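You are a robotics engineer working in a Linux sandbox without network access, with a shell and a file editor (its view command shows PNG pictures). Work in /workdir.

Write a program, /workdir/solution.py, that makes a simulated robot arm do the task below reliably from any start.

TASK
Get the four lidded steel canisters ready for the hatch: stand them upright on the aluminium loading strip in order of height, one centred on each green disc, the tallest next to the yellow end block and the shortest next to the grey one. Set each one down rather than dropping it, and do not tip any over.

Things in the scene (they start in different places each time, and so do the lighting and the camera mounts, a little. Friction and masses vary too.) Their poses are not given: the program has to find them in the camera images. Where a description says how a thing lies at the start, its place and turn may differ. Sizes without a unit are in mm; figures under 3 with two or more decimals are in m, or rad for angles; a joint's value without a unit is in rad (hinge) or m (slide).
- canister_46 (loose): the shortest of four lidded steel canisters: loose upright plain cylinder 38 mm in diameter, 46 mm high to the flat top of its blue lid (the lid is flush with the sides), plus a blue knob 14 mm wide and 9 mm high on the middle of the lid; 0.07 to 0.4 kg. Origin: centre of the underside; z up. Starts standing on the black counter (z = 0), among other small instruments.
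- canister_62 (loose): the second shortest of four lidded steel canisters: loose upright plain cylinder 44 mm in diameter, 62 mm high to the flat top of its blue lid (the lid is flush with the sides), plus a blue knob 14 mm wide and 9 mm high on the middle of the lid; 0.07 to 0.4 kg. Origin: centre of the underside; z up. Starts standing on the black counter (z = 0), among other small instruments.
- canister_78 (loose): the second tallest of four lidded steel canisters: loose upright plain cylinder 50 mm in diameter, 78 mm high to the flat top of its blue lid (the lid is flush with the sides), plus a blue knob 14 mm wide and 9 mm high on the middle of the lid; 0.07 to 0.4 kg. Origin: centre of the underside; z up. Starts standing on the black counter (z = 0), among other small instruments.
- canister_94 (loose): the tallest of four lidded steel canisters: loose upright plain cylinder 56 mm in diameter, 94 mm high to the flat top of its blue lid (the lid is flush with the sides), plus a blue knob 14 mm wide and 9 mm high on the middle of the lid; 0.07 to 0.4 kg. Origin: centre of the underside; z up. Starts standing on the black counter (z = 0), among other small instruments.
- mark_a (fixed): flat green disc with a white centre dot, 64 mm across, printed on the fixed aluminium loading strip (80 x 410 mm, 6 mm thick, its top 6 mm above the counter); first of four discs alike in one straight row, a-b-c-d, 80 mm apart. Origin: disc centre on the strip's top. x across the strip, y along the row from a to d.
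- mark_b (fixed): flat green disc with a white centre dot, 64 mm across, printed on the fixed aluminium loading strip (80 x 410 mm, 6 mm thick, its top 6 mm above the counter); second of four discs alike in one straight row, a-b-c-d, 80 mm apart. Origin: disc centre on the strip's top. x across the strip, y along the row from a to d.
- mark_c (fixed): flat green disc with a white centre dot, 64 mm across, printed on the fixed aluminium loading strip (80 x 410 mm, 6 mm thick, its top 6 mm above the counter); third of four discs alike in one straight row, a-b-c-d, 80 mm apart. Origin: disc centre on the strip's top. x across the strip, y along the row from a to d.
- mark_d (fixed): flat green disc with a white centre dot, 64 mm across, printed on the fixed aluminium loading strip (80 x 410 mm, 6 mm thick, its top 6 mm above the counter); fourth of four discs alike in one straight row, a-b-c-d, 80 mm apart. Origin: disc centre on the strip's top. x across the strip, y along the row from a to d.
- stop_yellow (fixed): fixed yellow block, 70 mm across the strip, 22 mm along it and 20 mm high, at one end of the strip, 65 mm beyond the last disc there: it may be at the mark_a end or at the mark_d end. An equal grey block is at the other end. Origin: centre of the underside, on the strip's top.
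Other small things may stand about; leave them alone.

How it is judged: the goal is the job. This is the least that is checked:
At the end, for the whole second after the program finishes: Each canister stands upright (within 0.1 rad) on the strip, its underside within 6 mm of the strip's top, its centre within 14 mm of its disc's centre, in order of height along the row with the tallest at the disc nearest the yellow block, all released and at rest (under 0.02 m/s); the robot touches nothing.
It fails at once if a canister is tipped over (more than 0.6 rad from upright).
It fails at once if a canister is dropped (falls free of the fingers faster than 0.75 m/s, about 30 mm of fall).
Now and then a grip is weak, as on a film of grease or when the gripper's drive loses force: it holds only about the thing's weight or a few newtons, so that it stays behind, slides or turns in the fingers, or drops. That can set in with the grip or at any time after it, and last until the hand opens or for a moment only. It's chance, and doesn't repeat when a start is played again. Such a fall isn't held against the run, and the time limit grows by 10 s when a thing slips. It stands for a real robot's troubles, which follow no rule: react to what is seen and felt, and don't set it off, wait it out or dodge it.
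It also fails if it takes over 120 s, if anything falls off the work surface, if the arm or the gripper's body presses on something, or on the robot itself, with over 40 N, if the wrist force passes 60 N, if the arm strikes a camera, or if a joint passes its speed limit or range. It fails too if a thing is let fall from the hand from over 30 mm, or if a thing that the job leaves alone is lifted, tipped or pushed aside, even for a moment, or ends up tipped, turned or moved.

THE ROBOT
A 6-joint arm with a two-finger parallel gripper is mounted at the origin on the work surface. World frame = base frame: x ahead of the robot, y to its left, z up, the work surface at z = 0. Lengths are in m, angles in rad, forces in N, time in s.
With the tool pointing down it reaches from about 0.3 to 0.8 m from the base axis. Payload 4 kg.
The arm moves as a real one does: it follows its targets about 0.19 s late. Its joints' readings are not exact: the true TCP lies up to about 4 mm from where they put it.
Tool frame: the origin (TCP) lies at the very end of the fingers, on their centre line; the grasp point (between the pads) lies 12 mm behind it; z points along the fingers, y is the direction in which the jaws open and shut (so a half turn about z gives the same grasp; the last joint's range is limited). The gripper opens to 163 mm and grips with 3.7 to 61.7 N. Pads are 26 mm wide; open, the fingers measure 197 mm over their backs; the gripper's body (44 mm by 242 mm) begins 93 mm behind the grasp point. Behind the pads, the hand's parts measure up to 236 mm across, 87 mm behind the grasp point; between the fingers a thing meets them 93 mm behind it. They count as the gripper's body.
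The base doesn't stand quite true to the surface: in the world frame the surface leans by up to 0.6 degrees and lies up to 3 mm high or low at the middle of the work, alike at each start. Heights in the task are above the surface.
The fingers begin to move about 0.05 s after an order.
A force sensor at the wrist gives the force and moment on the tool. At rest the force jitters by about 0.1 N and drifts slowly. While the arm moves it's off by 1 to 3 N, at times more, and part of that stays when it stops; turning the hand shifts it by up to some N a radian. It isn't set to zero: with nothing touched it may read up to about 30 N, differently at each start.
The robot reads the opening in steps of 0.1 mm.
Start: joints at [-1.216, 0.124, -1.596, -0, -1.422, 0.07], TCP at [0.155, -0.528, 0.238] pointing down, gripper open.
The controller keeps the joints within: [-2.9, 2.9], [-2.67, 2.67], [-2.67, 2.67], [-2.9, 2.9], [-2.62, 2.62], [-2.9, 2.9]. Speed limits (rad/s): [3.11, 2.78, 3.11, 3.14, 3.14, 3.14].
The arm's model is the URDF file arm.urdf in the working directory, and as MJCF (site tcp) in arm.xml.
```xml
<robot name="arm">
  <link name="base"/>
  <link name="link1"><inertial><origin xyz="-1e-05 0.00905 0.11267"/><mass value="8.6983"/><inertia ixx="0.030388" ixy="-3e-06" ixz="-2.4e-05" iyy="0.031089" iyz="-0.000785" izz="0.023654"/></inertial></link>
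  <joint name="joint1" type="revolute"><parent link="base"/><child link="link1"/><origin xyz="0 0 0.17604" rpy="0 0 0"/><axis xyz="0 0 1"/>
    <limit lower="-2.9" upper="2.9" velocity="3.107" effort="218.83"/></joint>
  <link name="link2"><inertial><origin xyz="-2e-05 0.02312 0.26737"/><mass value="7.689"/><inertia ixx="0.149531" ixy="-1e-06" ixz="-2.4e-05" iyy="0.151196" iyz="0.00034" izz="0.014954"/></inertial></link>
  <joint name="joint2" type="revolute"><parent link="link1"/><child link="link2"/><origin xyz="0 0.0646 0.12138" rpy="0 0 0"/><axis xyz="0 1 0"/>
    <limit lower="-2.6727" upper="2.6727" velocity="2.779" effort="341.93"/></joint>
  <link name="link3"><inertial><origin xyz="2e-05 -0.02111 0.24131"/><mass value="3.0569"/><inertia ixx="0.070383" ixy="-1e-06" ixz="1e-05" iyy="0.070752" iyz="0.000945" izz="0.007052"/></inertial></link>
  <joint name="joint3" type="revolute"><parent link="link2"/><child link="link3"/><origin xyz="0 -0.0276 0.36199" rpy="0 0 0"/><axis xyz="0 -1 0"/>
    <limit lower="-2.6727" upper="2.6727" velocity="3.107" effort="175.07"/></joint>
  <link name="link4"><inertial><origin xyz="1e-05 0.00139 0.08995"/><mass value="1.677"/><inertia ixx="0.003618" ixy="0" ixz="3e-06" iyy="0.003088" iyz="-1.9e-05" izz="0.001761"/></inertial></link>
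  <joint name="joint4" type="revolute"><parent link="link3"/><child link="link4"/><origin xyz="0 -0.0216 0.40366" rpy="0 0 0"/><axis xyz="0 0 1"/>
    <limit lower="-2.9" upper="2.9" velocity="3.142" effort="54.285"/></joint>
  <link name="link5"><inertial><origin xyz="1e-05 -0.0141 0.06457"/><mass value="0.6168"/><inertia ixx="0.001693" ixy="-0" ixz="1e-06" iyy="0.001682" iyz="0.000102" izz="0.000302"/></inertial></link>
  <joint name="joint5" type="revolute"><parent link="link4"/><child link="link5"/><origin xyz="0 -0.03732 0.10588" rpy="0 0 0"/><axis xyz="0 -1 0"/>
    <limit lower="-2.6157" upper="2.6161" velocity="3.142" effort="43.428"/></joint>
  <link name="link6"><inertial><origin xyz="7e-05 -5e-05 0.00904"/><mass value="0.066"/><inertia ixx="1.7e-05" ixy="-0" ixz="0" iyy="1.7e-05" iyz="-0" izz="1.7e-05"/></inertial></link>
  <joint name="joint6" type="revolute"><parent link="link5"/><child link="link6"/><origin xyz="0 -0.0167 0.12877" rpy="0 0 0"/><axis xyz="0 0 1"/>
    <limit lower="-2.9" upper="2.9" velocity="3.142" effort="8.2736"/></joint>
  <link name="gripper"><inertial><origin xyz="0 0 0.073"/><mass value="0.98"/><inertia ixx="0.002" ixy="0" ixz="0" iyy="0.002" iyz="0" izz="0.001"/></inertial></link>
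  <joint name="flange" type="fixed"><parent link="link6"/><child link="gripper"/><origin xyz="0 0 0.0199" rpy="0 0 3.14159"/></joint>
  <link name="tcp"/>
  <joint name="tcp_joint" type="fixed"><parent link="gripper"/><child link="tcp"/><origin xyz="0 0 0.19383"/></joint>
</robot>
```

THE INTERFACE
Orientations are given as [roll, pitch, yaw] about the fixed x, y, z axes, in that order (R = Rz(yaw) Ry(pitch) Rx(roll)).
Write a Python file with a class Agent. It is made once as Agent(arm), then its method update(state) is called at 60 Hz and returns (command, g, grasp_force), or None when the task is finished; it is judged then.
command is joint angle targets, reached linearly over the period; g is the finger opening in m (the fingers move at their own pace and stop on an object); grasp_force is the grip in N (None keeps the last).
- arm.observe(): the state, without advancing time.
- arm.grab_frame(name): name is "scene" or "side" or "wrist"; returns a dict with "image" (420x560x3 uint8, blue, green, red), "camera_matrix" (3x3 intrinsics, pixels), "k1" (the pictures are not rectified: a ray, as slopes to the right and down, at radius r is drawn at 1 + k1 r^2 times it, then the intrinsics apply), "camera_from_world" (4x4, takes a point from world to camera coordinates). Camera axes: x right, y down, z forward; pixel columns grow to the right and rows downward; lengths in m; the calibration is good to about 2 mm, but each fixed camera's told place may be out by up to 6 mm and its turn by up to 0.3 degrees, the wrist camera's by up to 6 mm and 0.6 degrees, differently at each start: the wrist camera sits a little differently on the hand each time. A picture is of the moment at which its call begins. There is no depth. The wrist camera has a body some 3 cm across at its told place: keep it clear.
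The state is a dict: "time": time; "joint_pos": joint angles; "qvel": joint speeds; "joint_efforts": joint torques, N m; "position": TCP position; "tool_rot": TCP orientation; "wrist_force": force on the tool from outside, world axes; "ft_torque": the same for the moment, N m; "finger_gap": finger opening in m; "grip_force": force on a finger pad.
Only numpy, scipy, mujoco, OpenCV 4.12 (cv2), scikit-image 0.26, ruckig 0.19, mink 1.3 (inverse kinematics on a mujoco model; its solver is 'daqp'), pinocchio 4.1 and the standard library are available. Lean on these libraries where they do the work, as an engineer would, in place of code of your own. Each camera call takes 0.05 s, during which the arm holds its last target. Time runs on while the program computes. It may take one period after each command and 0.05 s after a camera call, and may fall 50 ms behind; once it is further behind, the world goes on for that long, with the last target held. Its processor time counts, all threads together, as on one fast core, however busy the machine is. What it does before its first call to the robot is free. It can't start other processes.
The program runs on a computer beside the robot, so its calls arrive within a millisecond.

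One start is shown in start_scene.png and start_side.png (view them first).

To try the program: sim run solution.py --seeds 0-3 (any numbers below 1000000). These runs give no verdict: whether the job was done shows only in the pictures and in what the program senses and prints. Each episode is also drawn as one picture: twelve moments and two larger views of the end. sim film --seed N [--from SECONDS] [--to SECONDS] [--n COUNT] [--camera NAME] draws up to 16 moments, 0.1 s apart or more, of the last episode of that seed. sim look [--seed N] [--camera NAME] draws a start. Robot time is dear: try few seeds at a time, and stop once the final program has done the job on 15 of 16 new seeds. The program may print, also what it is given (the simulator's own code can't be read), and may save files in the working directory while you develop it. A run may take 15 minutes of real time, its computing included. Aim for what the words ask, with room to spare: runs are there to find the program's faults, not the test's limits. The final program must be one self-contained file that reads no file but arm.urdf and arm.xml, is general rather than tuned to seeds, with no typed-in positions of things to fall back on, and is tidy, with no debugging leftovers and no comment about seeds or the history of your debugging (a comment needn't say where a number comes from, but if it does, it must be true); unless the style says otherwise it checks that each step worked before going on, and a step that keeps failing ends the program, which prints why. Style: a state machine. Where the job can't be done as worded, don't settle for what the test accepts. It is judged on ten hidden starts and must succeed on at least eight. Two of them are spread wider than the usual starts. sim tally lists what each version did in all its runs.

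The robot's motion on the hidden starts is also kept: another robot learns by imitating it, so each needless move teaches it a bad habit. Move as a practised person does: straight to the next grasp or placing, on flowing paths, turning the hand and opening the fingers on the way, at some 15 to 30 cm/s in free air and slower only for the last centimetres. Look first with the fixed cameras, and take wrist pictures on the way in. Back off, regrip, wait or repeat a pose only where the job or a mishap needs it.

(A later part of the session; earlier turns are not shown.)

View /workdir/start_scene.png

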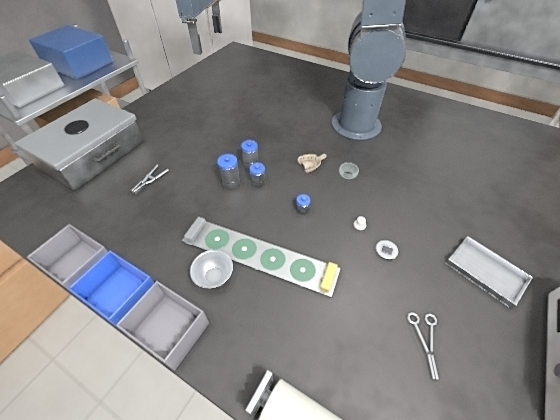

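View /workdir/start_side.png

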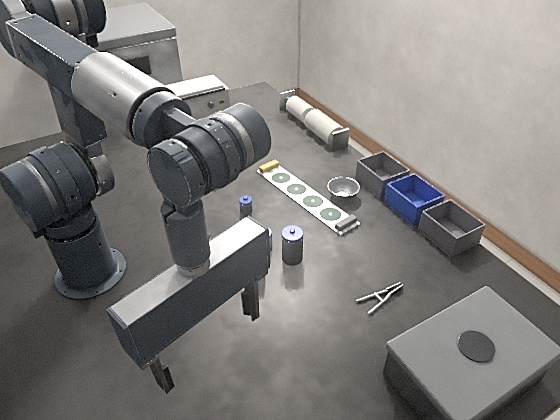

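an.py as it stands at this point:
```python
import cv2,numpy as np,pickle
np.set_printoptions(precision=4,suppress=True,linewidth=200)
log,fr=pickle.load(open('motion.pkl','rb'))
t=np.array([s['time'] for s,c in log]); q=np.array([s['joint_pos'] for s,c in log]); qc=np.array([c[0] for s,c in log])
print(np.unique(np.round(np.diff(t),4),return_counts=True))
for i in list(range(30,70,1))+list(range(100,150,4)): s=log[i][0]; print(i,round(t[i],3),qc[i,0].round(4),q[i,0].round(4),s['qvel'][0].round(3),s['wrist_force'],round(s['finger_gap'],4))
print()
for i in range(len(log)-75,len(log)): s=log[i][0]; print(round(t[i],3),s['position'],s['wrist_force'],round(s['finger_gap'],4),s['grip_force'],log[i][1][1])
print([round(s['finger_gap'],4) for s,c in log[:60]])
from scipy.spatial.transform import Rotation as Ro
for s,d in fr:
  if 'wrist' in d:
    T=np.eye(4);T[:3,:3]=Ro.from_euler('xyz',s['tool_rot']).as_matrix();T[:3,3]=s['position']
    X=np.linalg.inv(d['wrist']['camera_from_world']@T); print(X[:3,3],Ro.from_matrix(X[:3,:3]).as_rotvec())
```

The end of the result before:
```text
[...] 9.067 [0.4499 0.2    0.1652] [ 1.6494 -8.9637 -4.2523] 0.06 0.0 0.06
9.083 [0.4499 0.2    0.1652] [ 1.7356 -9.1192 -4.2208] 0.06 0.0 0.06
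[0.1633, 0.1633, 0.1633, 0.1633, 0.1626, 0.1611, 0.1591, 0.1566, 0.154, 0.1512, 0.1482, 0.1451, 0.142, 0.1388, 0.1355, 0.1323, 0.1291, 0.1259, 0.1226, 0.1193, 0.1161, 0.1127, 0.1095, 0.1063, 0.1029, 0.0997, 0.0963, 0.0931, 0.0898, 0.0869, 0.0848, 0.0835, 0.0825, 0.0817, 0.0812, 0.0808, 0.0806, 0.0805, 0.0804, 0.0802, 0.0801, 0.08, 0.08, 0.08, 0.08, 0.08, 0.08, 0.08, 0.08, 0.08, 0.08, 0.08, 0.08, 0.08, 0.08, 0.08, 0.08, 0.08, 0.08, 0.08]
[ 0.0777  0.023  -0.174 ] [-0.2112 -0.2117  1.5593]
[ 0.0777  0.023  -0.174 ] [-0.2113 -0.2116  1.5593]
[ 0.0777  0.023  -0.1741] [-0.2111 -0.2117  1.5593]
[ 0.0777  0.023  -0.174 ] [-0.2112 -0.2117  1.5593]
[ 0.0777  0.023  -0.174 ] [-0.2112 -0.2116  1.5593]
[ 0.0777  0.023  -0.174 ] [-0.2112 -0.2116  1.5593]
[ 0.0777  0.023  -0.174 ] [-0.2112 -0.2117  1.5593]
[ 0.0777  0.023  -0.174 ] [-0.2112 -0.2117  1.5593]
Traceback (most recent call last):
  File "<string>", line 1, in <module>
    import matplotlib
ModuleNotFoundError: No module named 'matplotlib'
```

```bash
cd /workdir; rm pics/*; for s in $(seq 10 33); do sim look --seed $s; done >/dev/null; ls pics | head -3; python -c "
import cv2,numpy as np,glob,re
fs=sorted(glob.glob('pics/look*'),key=lambda f:int(re.findall(r'\d+',f)[0]))
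ims=[cv2.imread(f)[70:370,90:540] for f in fs]
for k in (0,1):
  cv2.imwrite(f'm{k}.png',np.vstack([np.hstack(ims[i:i+4]) for i in range(12*k,12*k+12,4)]))"
```

View /workdir/m0.png

View /workdir/m1.png

```text
look_10.png
look_11.png
look_12.png
```

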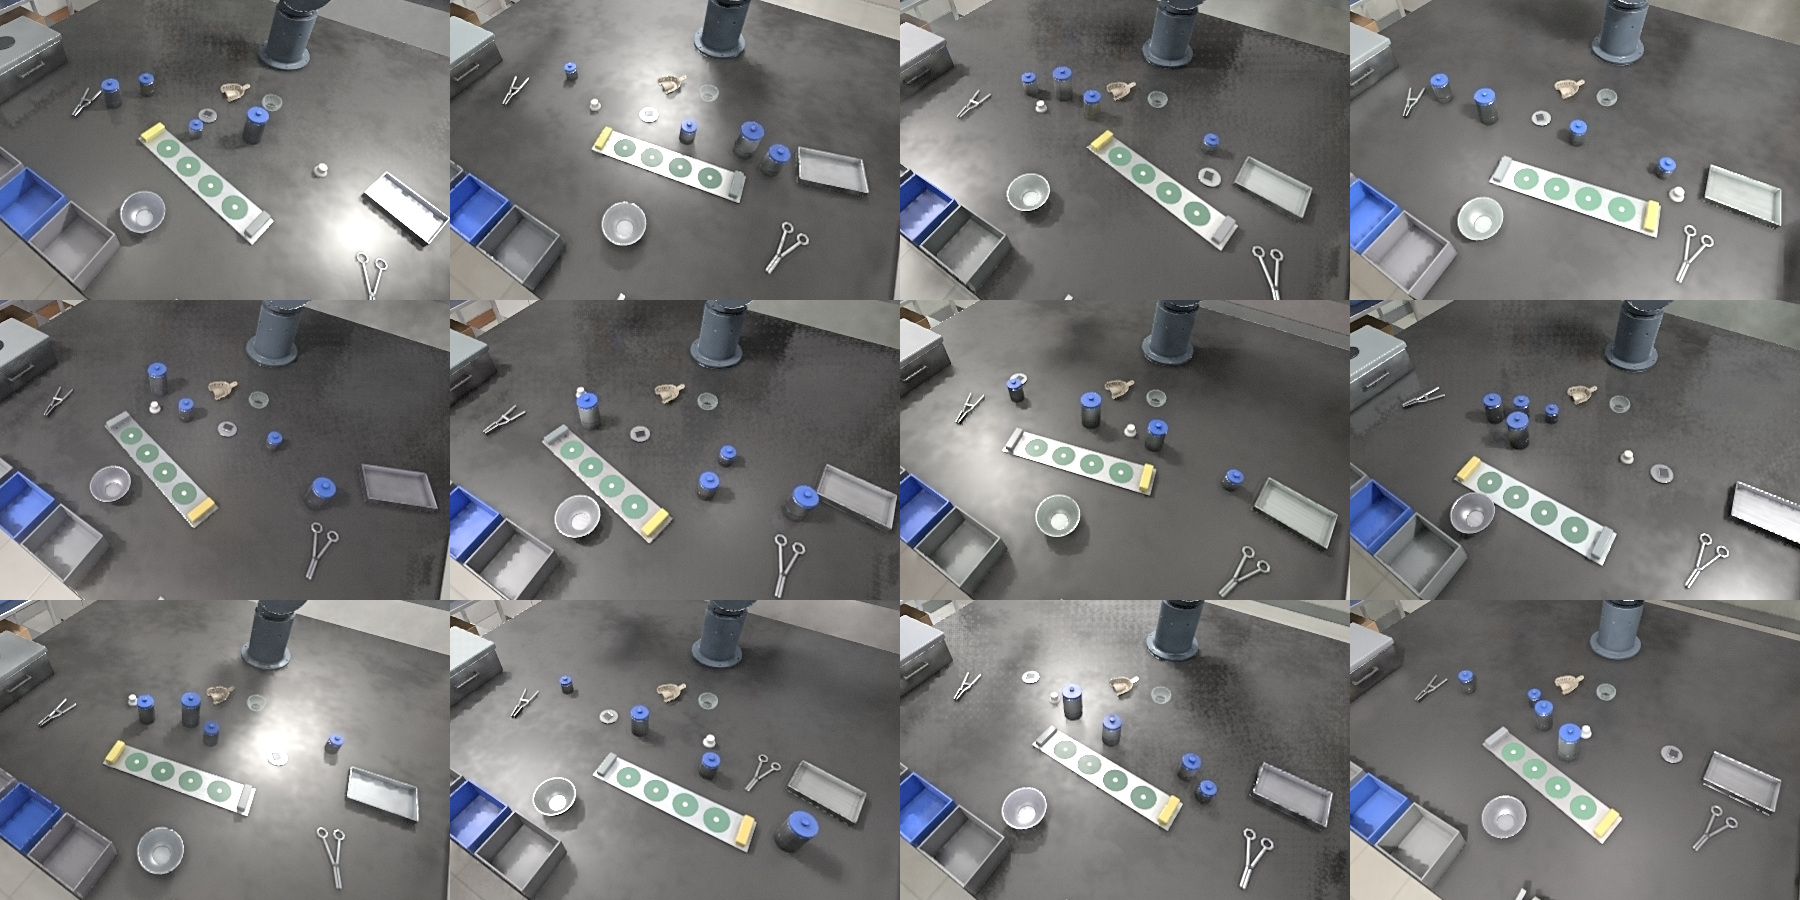

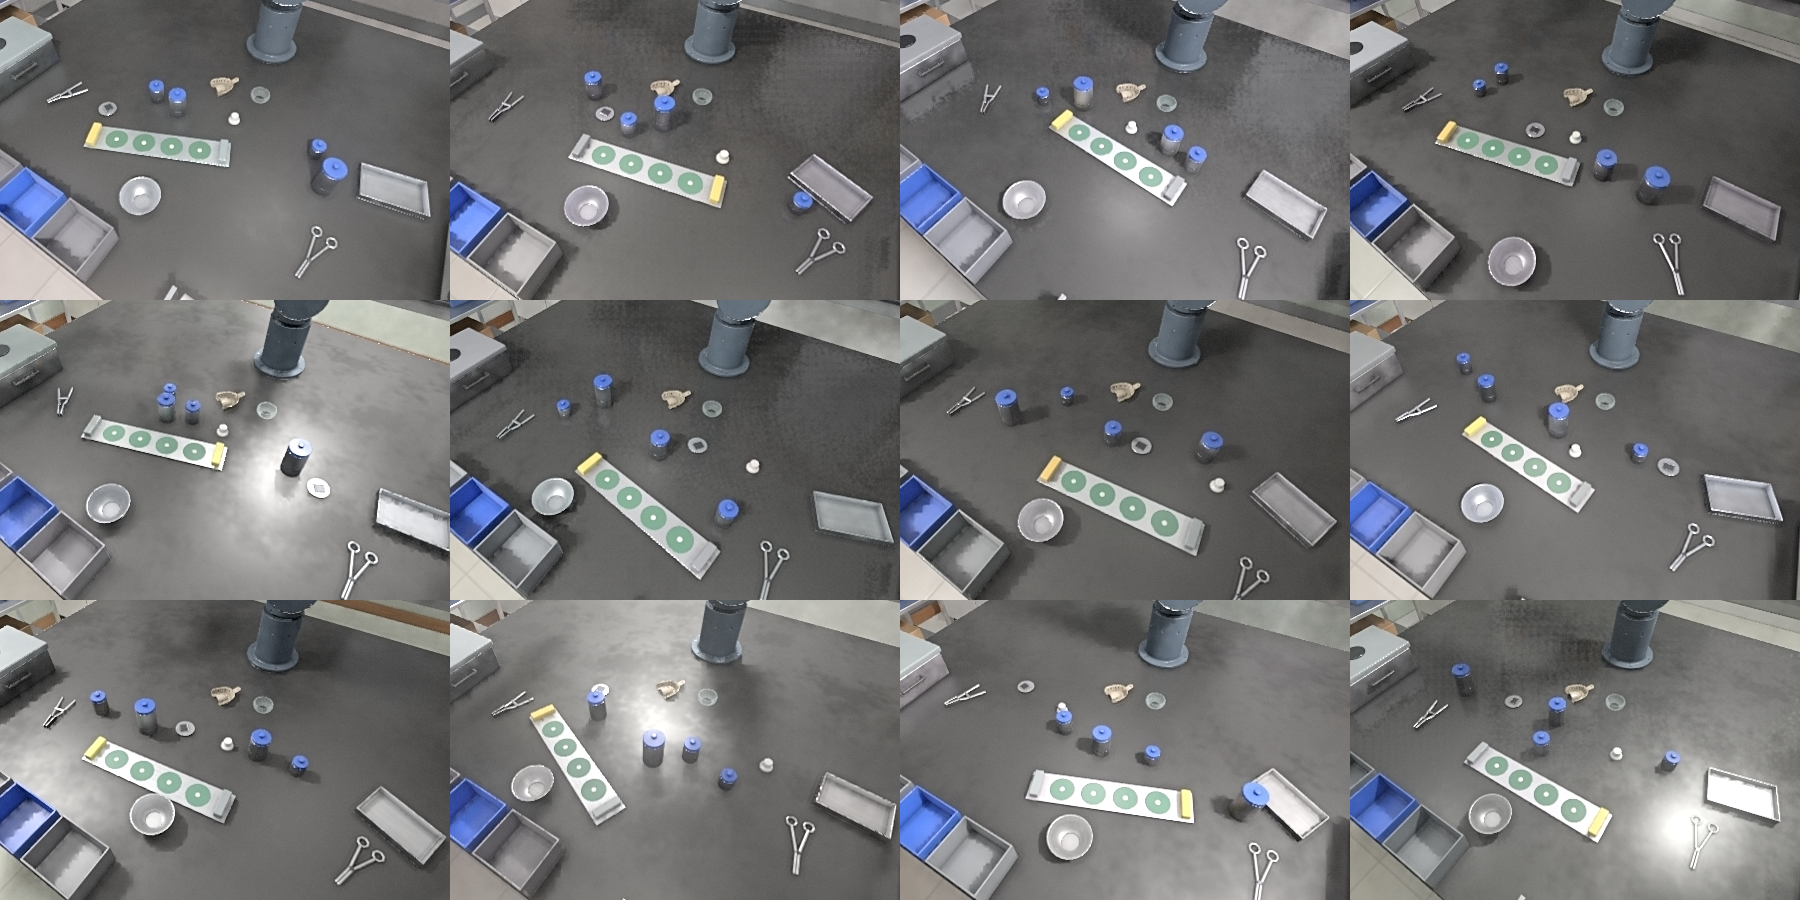

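```bash
cd /workdir; mkdir -p looks; cp pics/look* looks/; cat > per.py <<'E'
import cv2, numpy as np
from collections import namedtuple
from skimage.measure import find_contours

Circle = namedtuple("Circle", "slope radius cover pixel")

class View:
    def __init__(self, name, frame):
        self.name = name
        self.image = frame["image"]
        self.matrix = np.asarray(frame["camera_matrix"], float)
        self.distortion = np.array([frame["k1"], 0.0, 0.0, 0.0])
        pose = np.linalg.inv(frame["camera_from_world"])
        self.rot, self.pos = pose[:3, :3], pose[:3, 3]

    def slopes(self, pixels):
        flat = cv2.undistortPoints(np.asarray(pixels, float).reshape(-1, 1, 2), self.matrix, self.distortion).reshape(-1, 2)
        rays = np.c_[flat, np.ones(len(flat))] @ self.rot.T
        return rays[:, :2] / np.maximum(-rays[:, 2:], 1e-3)

    def pixels(self, points):
        local = (np.reshape(points, (-1, 3)) - self.pos) @ self.rot
        return cv2.projectPoints(local, np.zeros(3), np.zeros(3), self.matrix, self.distortion)[0].reshape(-1, 2)

    def colour(self, weights):
        return cv2.GaussianBlur(cv2.transform(self.image.astype(np.float32), np.array([weights])), (0, 0), 0.7)

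    def circles(self, weights, floor, rim):
        score = self.colour(weights)
        count, labels, stats, _ = cv2.connectedComponentsWithStats((score > floor).astype(np.uint8))
        found = []
        for label in range(1, count):
            x, y, w, h, area = stats[label]
            if area < 40 or max(w, h) > 300:
                continue
            x0, y0 = max(x - 3, 0), max(y - 3, 0)
            box = np.s_[y0:y + h + 3, x0:x + w + 3]
            blob = labels[box] == label
            level = np.percentile(score[box][blob], 70) / 2
            if level < 0.6 * floor: continue
            patch = score[box] * cv2.dilate(blob.astype(np.uint8), np.ones((5, 5)))
            lines = [c for c in find_contours(patch, level) if len(c) > 15]
            if not lines: continue
            edge = np.vstack(lines)[:, ::-1] + (x0, y0)
            middle = edge.mean(0)
            probe = self.slopes(middle + [[0, 0], [1, 0], [0, 1]])
            pixel = np.sqrt(abs(np.linalg.det(probe[1:] - probe[0])))
            if np.linalg.norm(probe[0]) > 2.2: continue
            found += fit_circles(self.slopes(edge[::1 + len(edge) // 300]), pixel, rim)
        return found

def fit_circles(points, pixel, rim):
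    rng = np.random.default_rng(0)
    found = []
    for _ in range(3):
        if len(points) < 18: break
        origin = points.mean(0)
        p = (points - origin) / pixel
        triples = p[np.argpartition(rng.random((80, len(p))), 3)[:, :3]]
        a = np.concatenate([2 * triples, np.ones((80, 3, 1))], axis=2)
        sol = np.linalg.solve(a + 1e-9 * np.eye(3), (triples ** 2).sum(2)[..., None])[..., 0]
        centres = sol[:, :2]
        radii = np.sqrt(np.maximum(sol[:, 2] + (centres ** 2).sum(1), 0))
        miss = np.abs(np.linalg.norm(p - centres[:, None], axis=2) - radii[:, None])
        band = 0.7 + 0.012 * np.minimum(radii, 90)
        votes = np.maximum(1 - (miss / band[:, None]) ** 2, 0).sum(1) * (radii > 4) * (radii < 130)
        best = votes.argmax()
        if votes[best] == 0: break
        centre, radius, band = centres[best], radii[best], band[best]
        for _ in range(5):
            dist = np.linalg.norm(p - centre, axis=1)
            normal = (p - centre) / dist[:, None]
            stretch = 1 + rim * np.abs(normal @ (origin + centre * pixel))
            miss = dist - radius * stretch
            weight = np.maximum(1 - (miss / (1.5 * band)) ** 2, 0)
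            step = np.linalg.lstsq(np.c_[normal, stretch] * weight[:, None], miss * weight, rcond=None)[0]
            centre, radius = centre + step[:2], radius + step[2]
        on = weight > 0.3
        sectors = np.unique(np.floor(np.arctan2(normal[on, 1], normal[on, 0]) * 10 / np.pi))
        cover = len(sectors) / 20
        if cover < 0.5 or radius < 4: break
        found.append(Circle(origin + centre * pixel, radius * pixel, cover, pixel))
        points = points[miss > 2 * band]
    return found
BLUE=((1,-.5,-.5),28,0.07); GREEN=((-.5,1,-.5),10,0.)
E
cat > t1.py <<'E'
from per import *; import pickle,glob,time,re
np.set_printoptions(precision=4,suppress=True,linewidth=200)
def draw(v,sc=1):
    im=cv2.resize(v.image,None,fx=sc,fy=sc,interpolation=cv2.INTER_CUBIC)
    for col,c in ((BLUE,(0,0,255)),(GREEN,(255,0,255))):
        for k in v.circles(*col):
            a=np.linspace(0,6.283,40); P=v.pos+np.c_[k.slope+k.radius*np.c_[np.cos(a),np.sin(a)],-np.ones(40)]
            cv2.polylines(im,[np.int32(((v.pixels(P)+.5)*sc-.5)*16)],True,c,1,cv2.LINE_AA,4)
    return im
if __name__=='__main__':
  for i in range(8):
    st,fr=pickle.load(open(f'data/p{i}.pkl','rb'))
    for n in ('scene','side'):
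        v=View(n,fr[n]); t=time.time(); L=v.circles(*BLUE); D=v.circles(*GREEN); t=time.time()-t
        print(i,n,round(t,3),v.pos)
        for c in L:
            ds=[2*c.radius*(v.pos[2]-h) for h in (.044,.060,.076,.092)]; k=np.argmin(abs(np.array(ds)-[.038,.044,.05,.056]))
            print('   lid',k,round(ds[k]*1000-38-6*k,1),v.pos[:2]+c.slope*(v.pos[2]-.044-.016*k),c.cover)
        print('   disc',[(np.round(v.pos[:2]+c.slope*(v.pos[2]-.006),3).tolist(),round(float(2000*c.radius*(v.pos[2]-.006)),1)) for c in D])
  f=pickle.load(open(f'data/p0.pkl','rb'))[1]['scene']
  ims=[]
  for p in sorted(glob.glob('looks/*'),key=lambda f:int(re.findall(r'\d+',f)[0])):
    v=View('scene',dict(f,image=cv2.imread(p))); ims.append(draw(v)[70:370,90:540])
  for k in (0,1): cv2.imwrite(f'm{k}.png',np.vstack([np.hstack(ims[i:i+4]) for i in range(12*k,12*k+12,4)]))
  log,fr=pickle.load(open('motion.pkl','rb'))
  for s,d in fr[:-1]:
    v=View('wrist',d['wrist']);t=time.time(); L=v.circles(*BLUE); D=v.circles(*GREEN); print('wrist',time.time()-t)
    for c in L:
            ds=[2*c.radius*(v.pos[2]-h) for h in (.044,.060,.076,.092)]; k=np.argmin(abs(np.array(ds)-[.038,.044,.05,.056]))
            print('   lid',k,round(ds[k]*1000-38-6*k,1),v.pos[:2]+c.slope*(v.pos[2]-.044-.016*k),c.cover)
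    print('   disc',[(np.round(v.pos[:2]+c.slope*(v.pos[2]-.006),4).tolist(),round(float(2000*c.radius*(v.pos[2]-.006)),1),c.cover) for c in D])
E
python t1.py
```

View /workdir/m0.png

View /workdir/m1.png

```text
0 scene 0.032 [0.9434 0.251  0.6895]
   lid 3 1.2 [ 0.4084 -0.3153] 1.0
   lid 2 1.2 [ 0.5053 -0.1992] 1.0
   lid 1 1.9 [ 0.4337 -0.1009] 1.0
   lid 0 -2.3 [0.3781 0.3809] 0.7
   lid 3 86.4 [ 0.9019 -0.1936] 0.6
   disc [([0.557, -0.045], 65.7), ([0.569, 0.033], 65.4), ([0.58, 0.111], 64.3), ([0.593, 0.19], 60.4)]
0 side 0.007 [ 0.0417 -0.9669  0.8674]
   lid 3 148.8 [ 0.8737 -0.285 ] 0.55
   lid 2 0.8 [ 0.492  -0.2126] 1.0
   lid 3 -0.3 [ 0.392  -0.3327] 1.0
   disc [([0.546, -0.054], 67.0), ([0.559, 0.024], 67.9), ([0.571, 0.103], 68.2)]
1 scene 0.011 [0.9592 0.2303 0.6891]
   lid 0 3.1 [ 0.4613 -0.1726] 1.0
   lid 3 0.5 [0.4481 0.0103] 1.0
   lid 1 1.7 [ 0.5601 -0.1821] 1.0
   lid 2 0.1 [0.5687 0.2161] 1.0
   lid 3 87.4 [ 0.9327 -0.2015] 0.55
   disc [([0.653, -0.181], 62.8), ([0.642, -0.102], 62.7), ([0.631, -0.023], 62.6), ([0.621, 0.057], 62.5)]
1 side 0.007 [ 0.0252 -0.9643  0.8715]
   lid 3 0.3 [0.4427 0.002 ] 1.0
   lid 1 0.6 [ 0.553  -0.1891] 1.0
   disc [([0.612, 0.152], 90.5), ([0.615, 0.054], 65.2), ([0.626, -0.027], 63.3), ([0.637, -0.105], 61.8), ([0.647, -0.184], 62.4)]
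2 scene 0.01 [0.9318 0.2565 0.6835]
   lid 3 -3.1 [ 0.5564 -0.3891] 0.95
   lid 1 -2.9 [ 0.5556 -0.2477] 1.0
   lid 3 1.3 [0.4706 0.0222] 1.0
   lid 1 1.9 [0.5584 0.1706] 1.0
   lid 3 84.0 [ 0.8938 -0.1909] 0.6
   disc [([0.653, -0.207], 62.7), ([0.646, -0.128], 61.1), ([0.639, -0.048], 59.9), ([0.631, 0.031], 60.2)]
2 side 0.008 [ 0.0266 -0.956   0.8754]
   lid 3 9.4 [0.4839 0.0157] 0.65
   lid 3 146.1 [ 0.89   -0.2692] 0.5
   lid 0 1.6 [ 0.5525 -0.2663] 1.0
   lid 2 0.3 [ 0.5508 -0.4144] 1.0
   disc [([0.644, 0.034], 59.7), ([0.651, -0.047], 61.9), ([0.658, -0.127], 62.8), ([0.665, -0.207], 63.7)]
3 scene 0.011 [0.9488 0.2563 0.6843]
   lid 3 -3.4 [ 0.4105 -0.2846] 1.0
   lid 2 -3.1 [ 0.4204 -0.1182] 1.0
   lid 0 3.1 [ 0.5171 -0.1174] 1.0
   lid 3 0.4 [0.463 0.203] 1.0
   lid 3 87.0 [ 0.898  -0.1938] 0.6
   disc [([0.665, -0.166], 63.9), ([0.658, -0.086], 62.8), ([0.651, -0.006], 62.5), ([0.643, 0.073], 62.4)]
3 side 0.005 [ 0.0426 -0.9538  0.8644]
   lid 3 140.7 [ 0.8788 -0.274 ] 0.55
   lid 1 -0.1 [ 0.391  -0.3041] 0.8
   disc [([0.643, 0.068], 54.8)]
4 scene 0.01 [0.9723 0.247  0.6788]
   lid 2 1.6 [ 0.4583 -0.1959] 1.0
   lid 3 1.0 [0.5026 0.0459] 1.0
   lid 2 -2.9 [0.4216 0.1673] 0.85
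   lid 0 1.5 [0.4107 0.3087] 1.0
   lid 3 87.9 [ 0.8999 -0.2002] 0.55
   disc [([0.659, -0.103], 61.0), ([0.663, -0.023], 60.1), ([0.667, 0.058], 60.0), ([0.671, 0.138], 59.8)]
4 side 0.008 [ 0.0182 -0.9554  0.8653]
   lid 3 -2.8 [0.4951 0.0321] 0.85
   disc [([0.671, 0.133], 61.8), ([0.667, 0.053], 61.5), ([0.663, -0.027], 61.3), ([0.659, -0.107], 62.0)]
5 scene 0.012 [0.9714 0.2515 0.6858]
   lid 2 -0.4 [ 0.4247 -0.3952] 0.8
   lid 3 0.8 [0.4654 0.0615] 1.0
   lid 2 1.4 [0.4171 0.2802] 1.0
   lid 3 87.6 [ 0.937  -0.1987] 0.6
   lid 0 2.6 [0.4682 0.3915] 0.95
   disc [([0.577, 0.057], 64.5), ([0.588, 0.137], 64.0), ([0.599, 0.216], 63.5), ([0.61, 0.295], 62.3)]
5 side 0.005 [ 0.0315 -0.9673  0.8856]
   lid 3 110.3 [ 0.865  -0.2546] 0.7
   lid 1 0.6 [ 0.4051 -0.4126] 1.0
   disc []
6 scene 0.011 [0.9612 0.2582 0.6942]
   lid 3 1.5 [ 0.3477 -0.4058] 1.0
   lid 2 0.7 [ 0.4999 -0.0516] 1.0
   lid 1 0.8 [0.4996 0.1211] 1.0
   lid 3 86.5 [ 0.9352 -0.1992] 0.6
   lid 0 -0.5 [0.5529 0.2094] 1.0
   disc [([0.672, -0.063], 62.4), ([0.67, 0.017], 62.1), ([0.669, 0.097], 61.1), ([0.668, 0.177], 60.5)]
6 side 0.009 [ 0.0268 -0.9406  0.8581]
   lid 0 -1.9 [0.5006 0.1364] 0.75
   lid 2 3.3 [ 0.4978 -0.0476] 0.8
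   lid 3 -0.2 [ 0.3411 -0.403 ] 1.0
   disc [([0.672, 0.107], 67.2), ([0.67, 0.189], 70.8), ([0.673, 0.027], 64.9), ([0.674, -0.054], 64.3)]
7 scene 0.012 [0.9346 0.2368 0.6642]
   lid 2 2.1 [ 0.4488 -0.062 ] 1.0
   lid 1 -3.4 [ 0.5501 -0.1465] 1.0
   lid 1 2.3 [0.4517 0.069 ] 1.0
   lid 3 2.3 [0.3731 0.2793] 1.0
   lid 3 86.4 [ 0.8935 -0.1947] 0.6
   disc [([0.64, -0.081], 62.6), ([0.638, -0.001], 62.5), ([0.636, 0.078], 62.3), ([0.634, 0.158], 62.4)]
7 side 0.009 [ 0.0178 -0.9702  0.8652]
   lid 2 -2.4 [0.4371 0.0454] 1.0
   lid 2 -1.9 [ 0.4443 -0.0603] 0.6
   lid 0 2.6 [ 0.5362 -0.159 ] 1.0
   disc [([0.638, 0.258], 84.8), ([0.634, 0.081], 66.7), ([0.633, 0.162], 70.3), ([0.636, 0.001], 64.9), ([0.638, -0.078], 62.1)]
wrist 0.0017685890197753906
   disc []
wrist 0.0064542293548583984
   lid 3 -1.0 [ 0.3949 -0.3211] 1.0
   lid 1 -0.9 [ 0.423  -0.1051] 0.7
   disc [([0.54, -0.0495], 39.4, 0.7)]
wrist 0.00712275505065918
   lid 3 -0.8 [ 0.3953 -0.3206] 1.0
   lid 2 -0.7 [ 0.4953 -0.2026] 0.9
   lid 1 -0.3 [ 0.4241 -0.103 ] 0.85
   disc [([0.551, -0.0442], 64.5, 0.8)]
wrist 0.007435321807861328
   lid 3 -1.0 [ 0.3951 -0.3202] 0.5
   lid 2 -0.8 [ 0.4952 -0.2023] 1.0
   lid 1 -0.4 [ 0.4237 -0.1034] 1.0
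   disc [([0.5505, -0.0448], 64.3, 0.55), ([0.5633, 0.0345], 64.3, 1.0)]
wrist 0.007267951965332031
   lid 1 -0.7 [ 0.4232 -0.103 ] 1.0
   disc [([0.5494, -0.0457], 63.9, 1.0), ([0.5622, 0.033], 63.8, 0.6), ([0.5752, 0.1121], 64.2, 0.7)]
wrist 0.0074710845947265625
   lid 1 0.5 [ 0.4248 -0.1032] 0.5
   disc [([0.5499, -0.0453], 63.8, 1.0), ([0.5626, 0.0333], 63.9, 0.9), ([0.5753, 0.1124], 64.0, 0.7), ([0.588, 0.1915], 63.9, 0.6)]
wrist 0.004724740982055664
   disc [([0.5719, 0.1122], 63.5, 0.5), ([0.5849, 0.1911], 63.6, 1.0)]
wrist 0.00538945198059082
   disc [([0.5722, 0.1122], 63.9, 0.5), ([0.5848, 0.191], 63.6, 1.0)]
```

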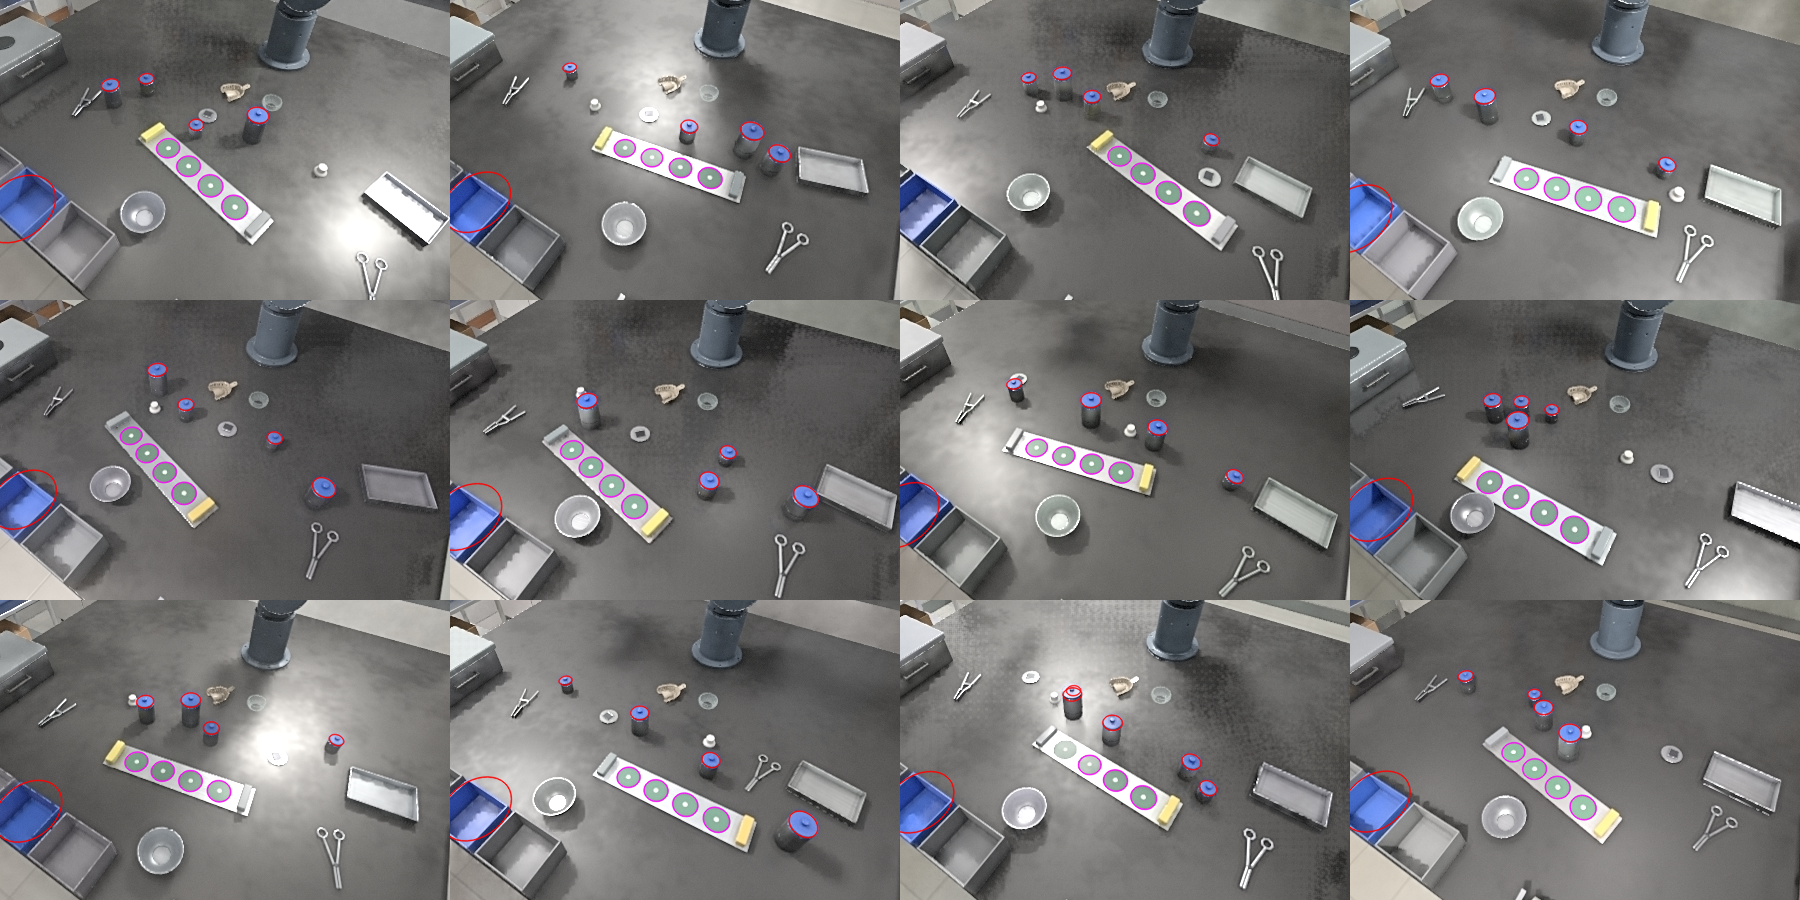

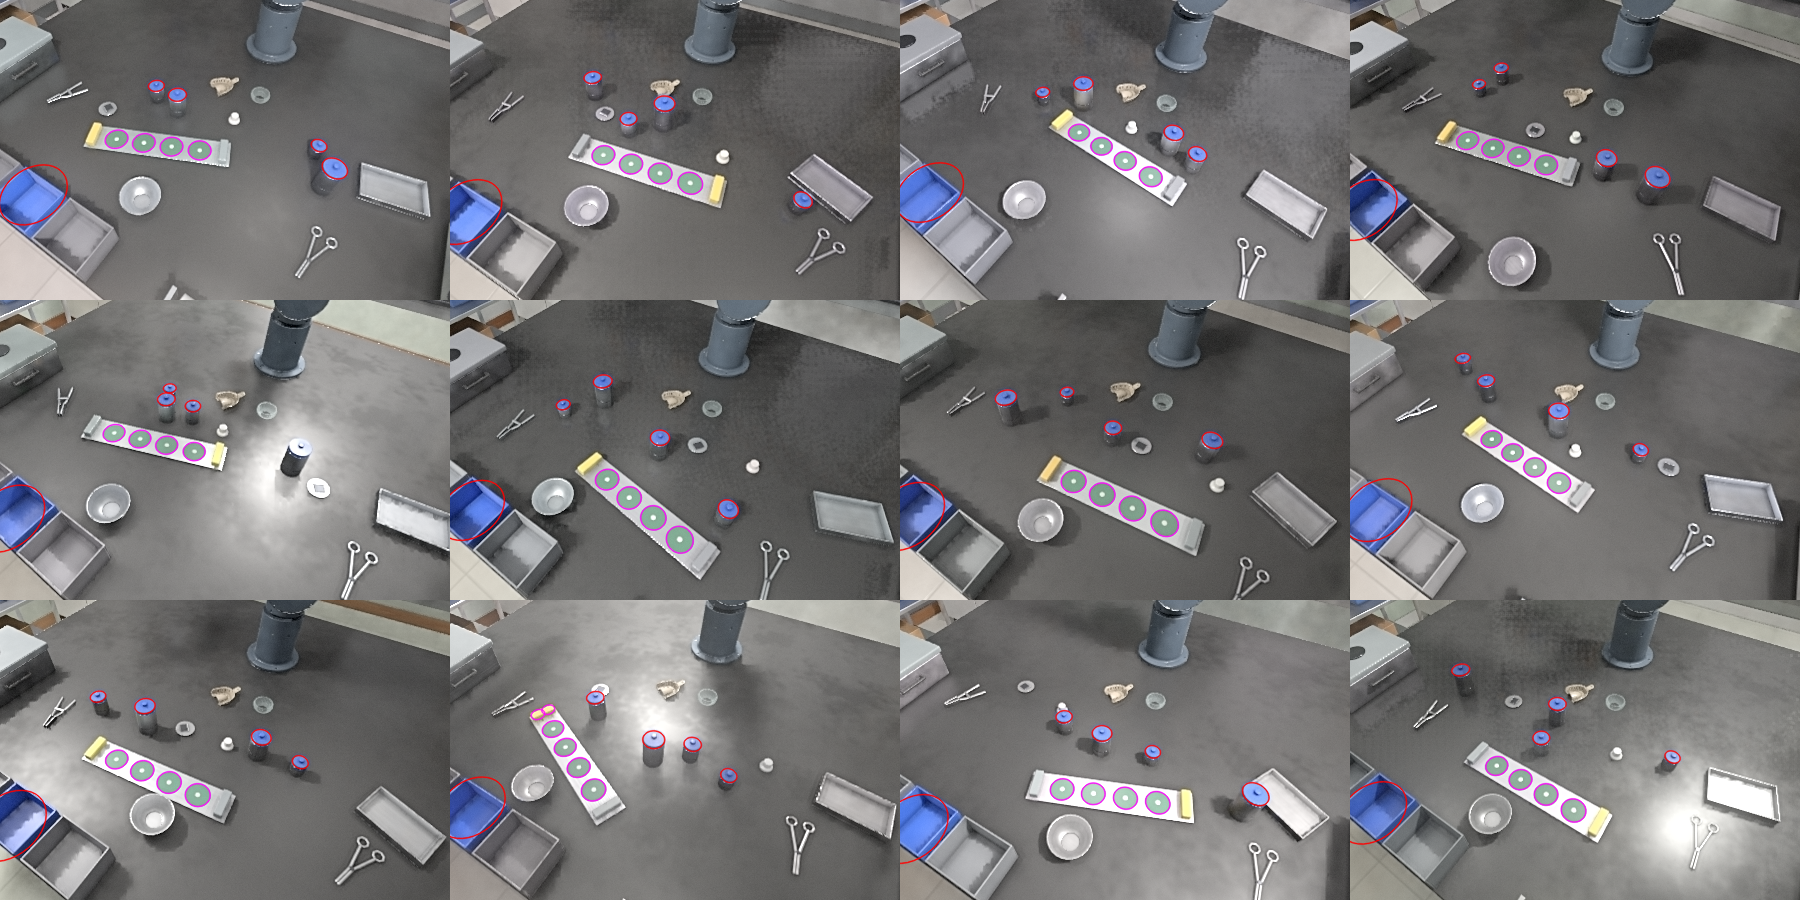

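```bash
cd /workdir; cat > t2.py <<'E'
from t1 import *
fs=sorted(glob.glob('looks/*'),key=lambda f:int(re.findall(r'\d+',f)[0]))
f=pickle.load(open(f'data/p0.pkl','rb'))[1]['scene']
rows=[]
for k,(x,y) in [(16,(387,217)),(16,(258,167)),(10,(262,168)),(10,(258,218)),(21,(294,208)),(1,(210,138))]:
    v=View('scene',dict(f,image=cv2.imread(fs[k]))); b=np.s_[y-20:y+20,x-20:x+20]
    s=v.colour(BLUE[0] if y!=218 else GREEN[0])[b]; print(np.int32(s[20,::2]))
    up=lambda a:cv2.resize(a,None,fx=7,fy=7,interpolation=cv2.INTER_NEAREST)
    rows.append(np.vstack([up(v.image[b]),up(cv2.cvtColor(np.uint8(np.clip(s/s.max()*220+30,0,255)),8)),draw(v,7)[(y-20)*7:(y+20)*7,(x-20)*7:(x+20)*7]]))
cv2.imwrite('m.png',np.hstack(rows))
E
python t2.py
```

View /workdir/m.png

```text
[-3 -3 -3 -2  1 11 17  1  0  0  9 26 31 29 24 24 23 16  5 -1]
[-2 -1 -1  2 20 51 77 86 85 84 87 87 74 45 15  1 -1 -1 -1  0]
[-3 -2 -2 -2  0  7 20 28 32 34 37 40 38 29 15  2 -2 -4 -5 -5]
[ 0  0  0  5  9 10 10  8  5  5  8 10 10  9  5  0  0  0  0  0]
[-3 -3 -2  2 19 38 45 46 45 45 45 43 41 40 36 23  6 -2 -3 -4]
[-2 -2 -2 -2 -2  0 13 43 76 95 97 84 62 29  6 -1 -2 -2 -2 -2]
```

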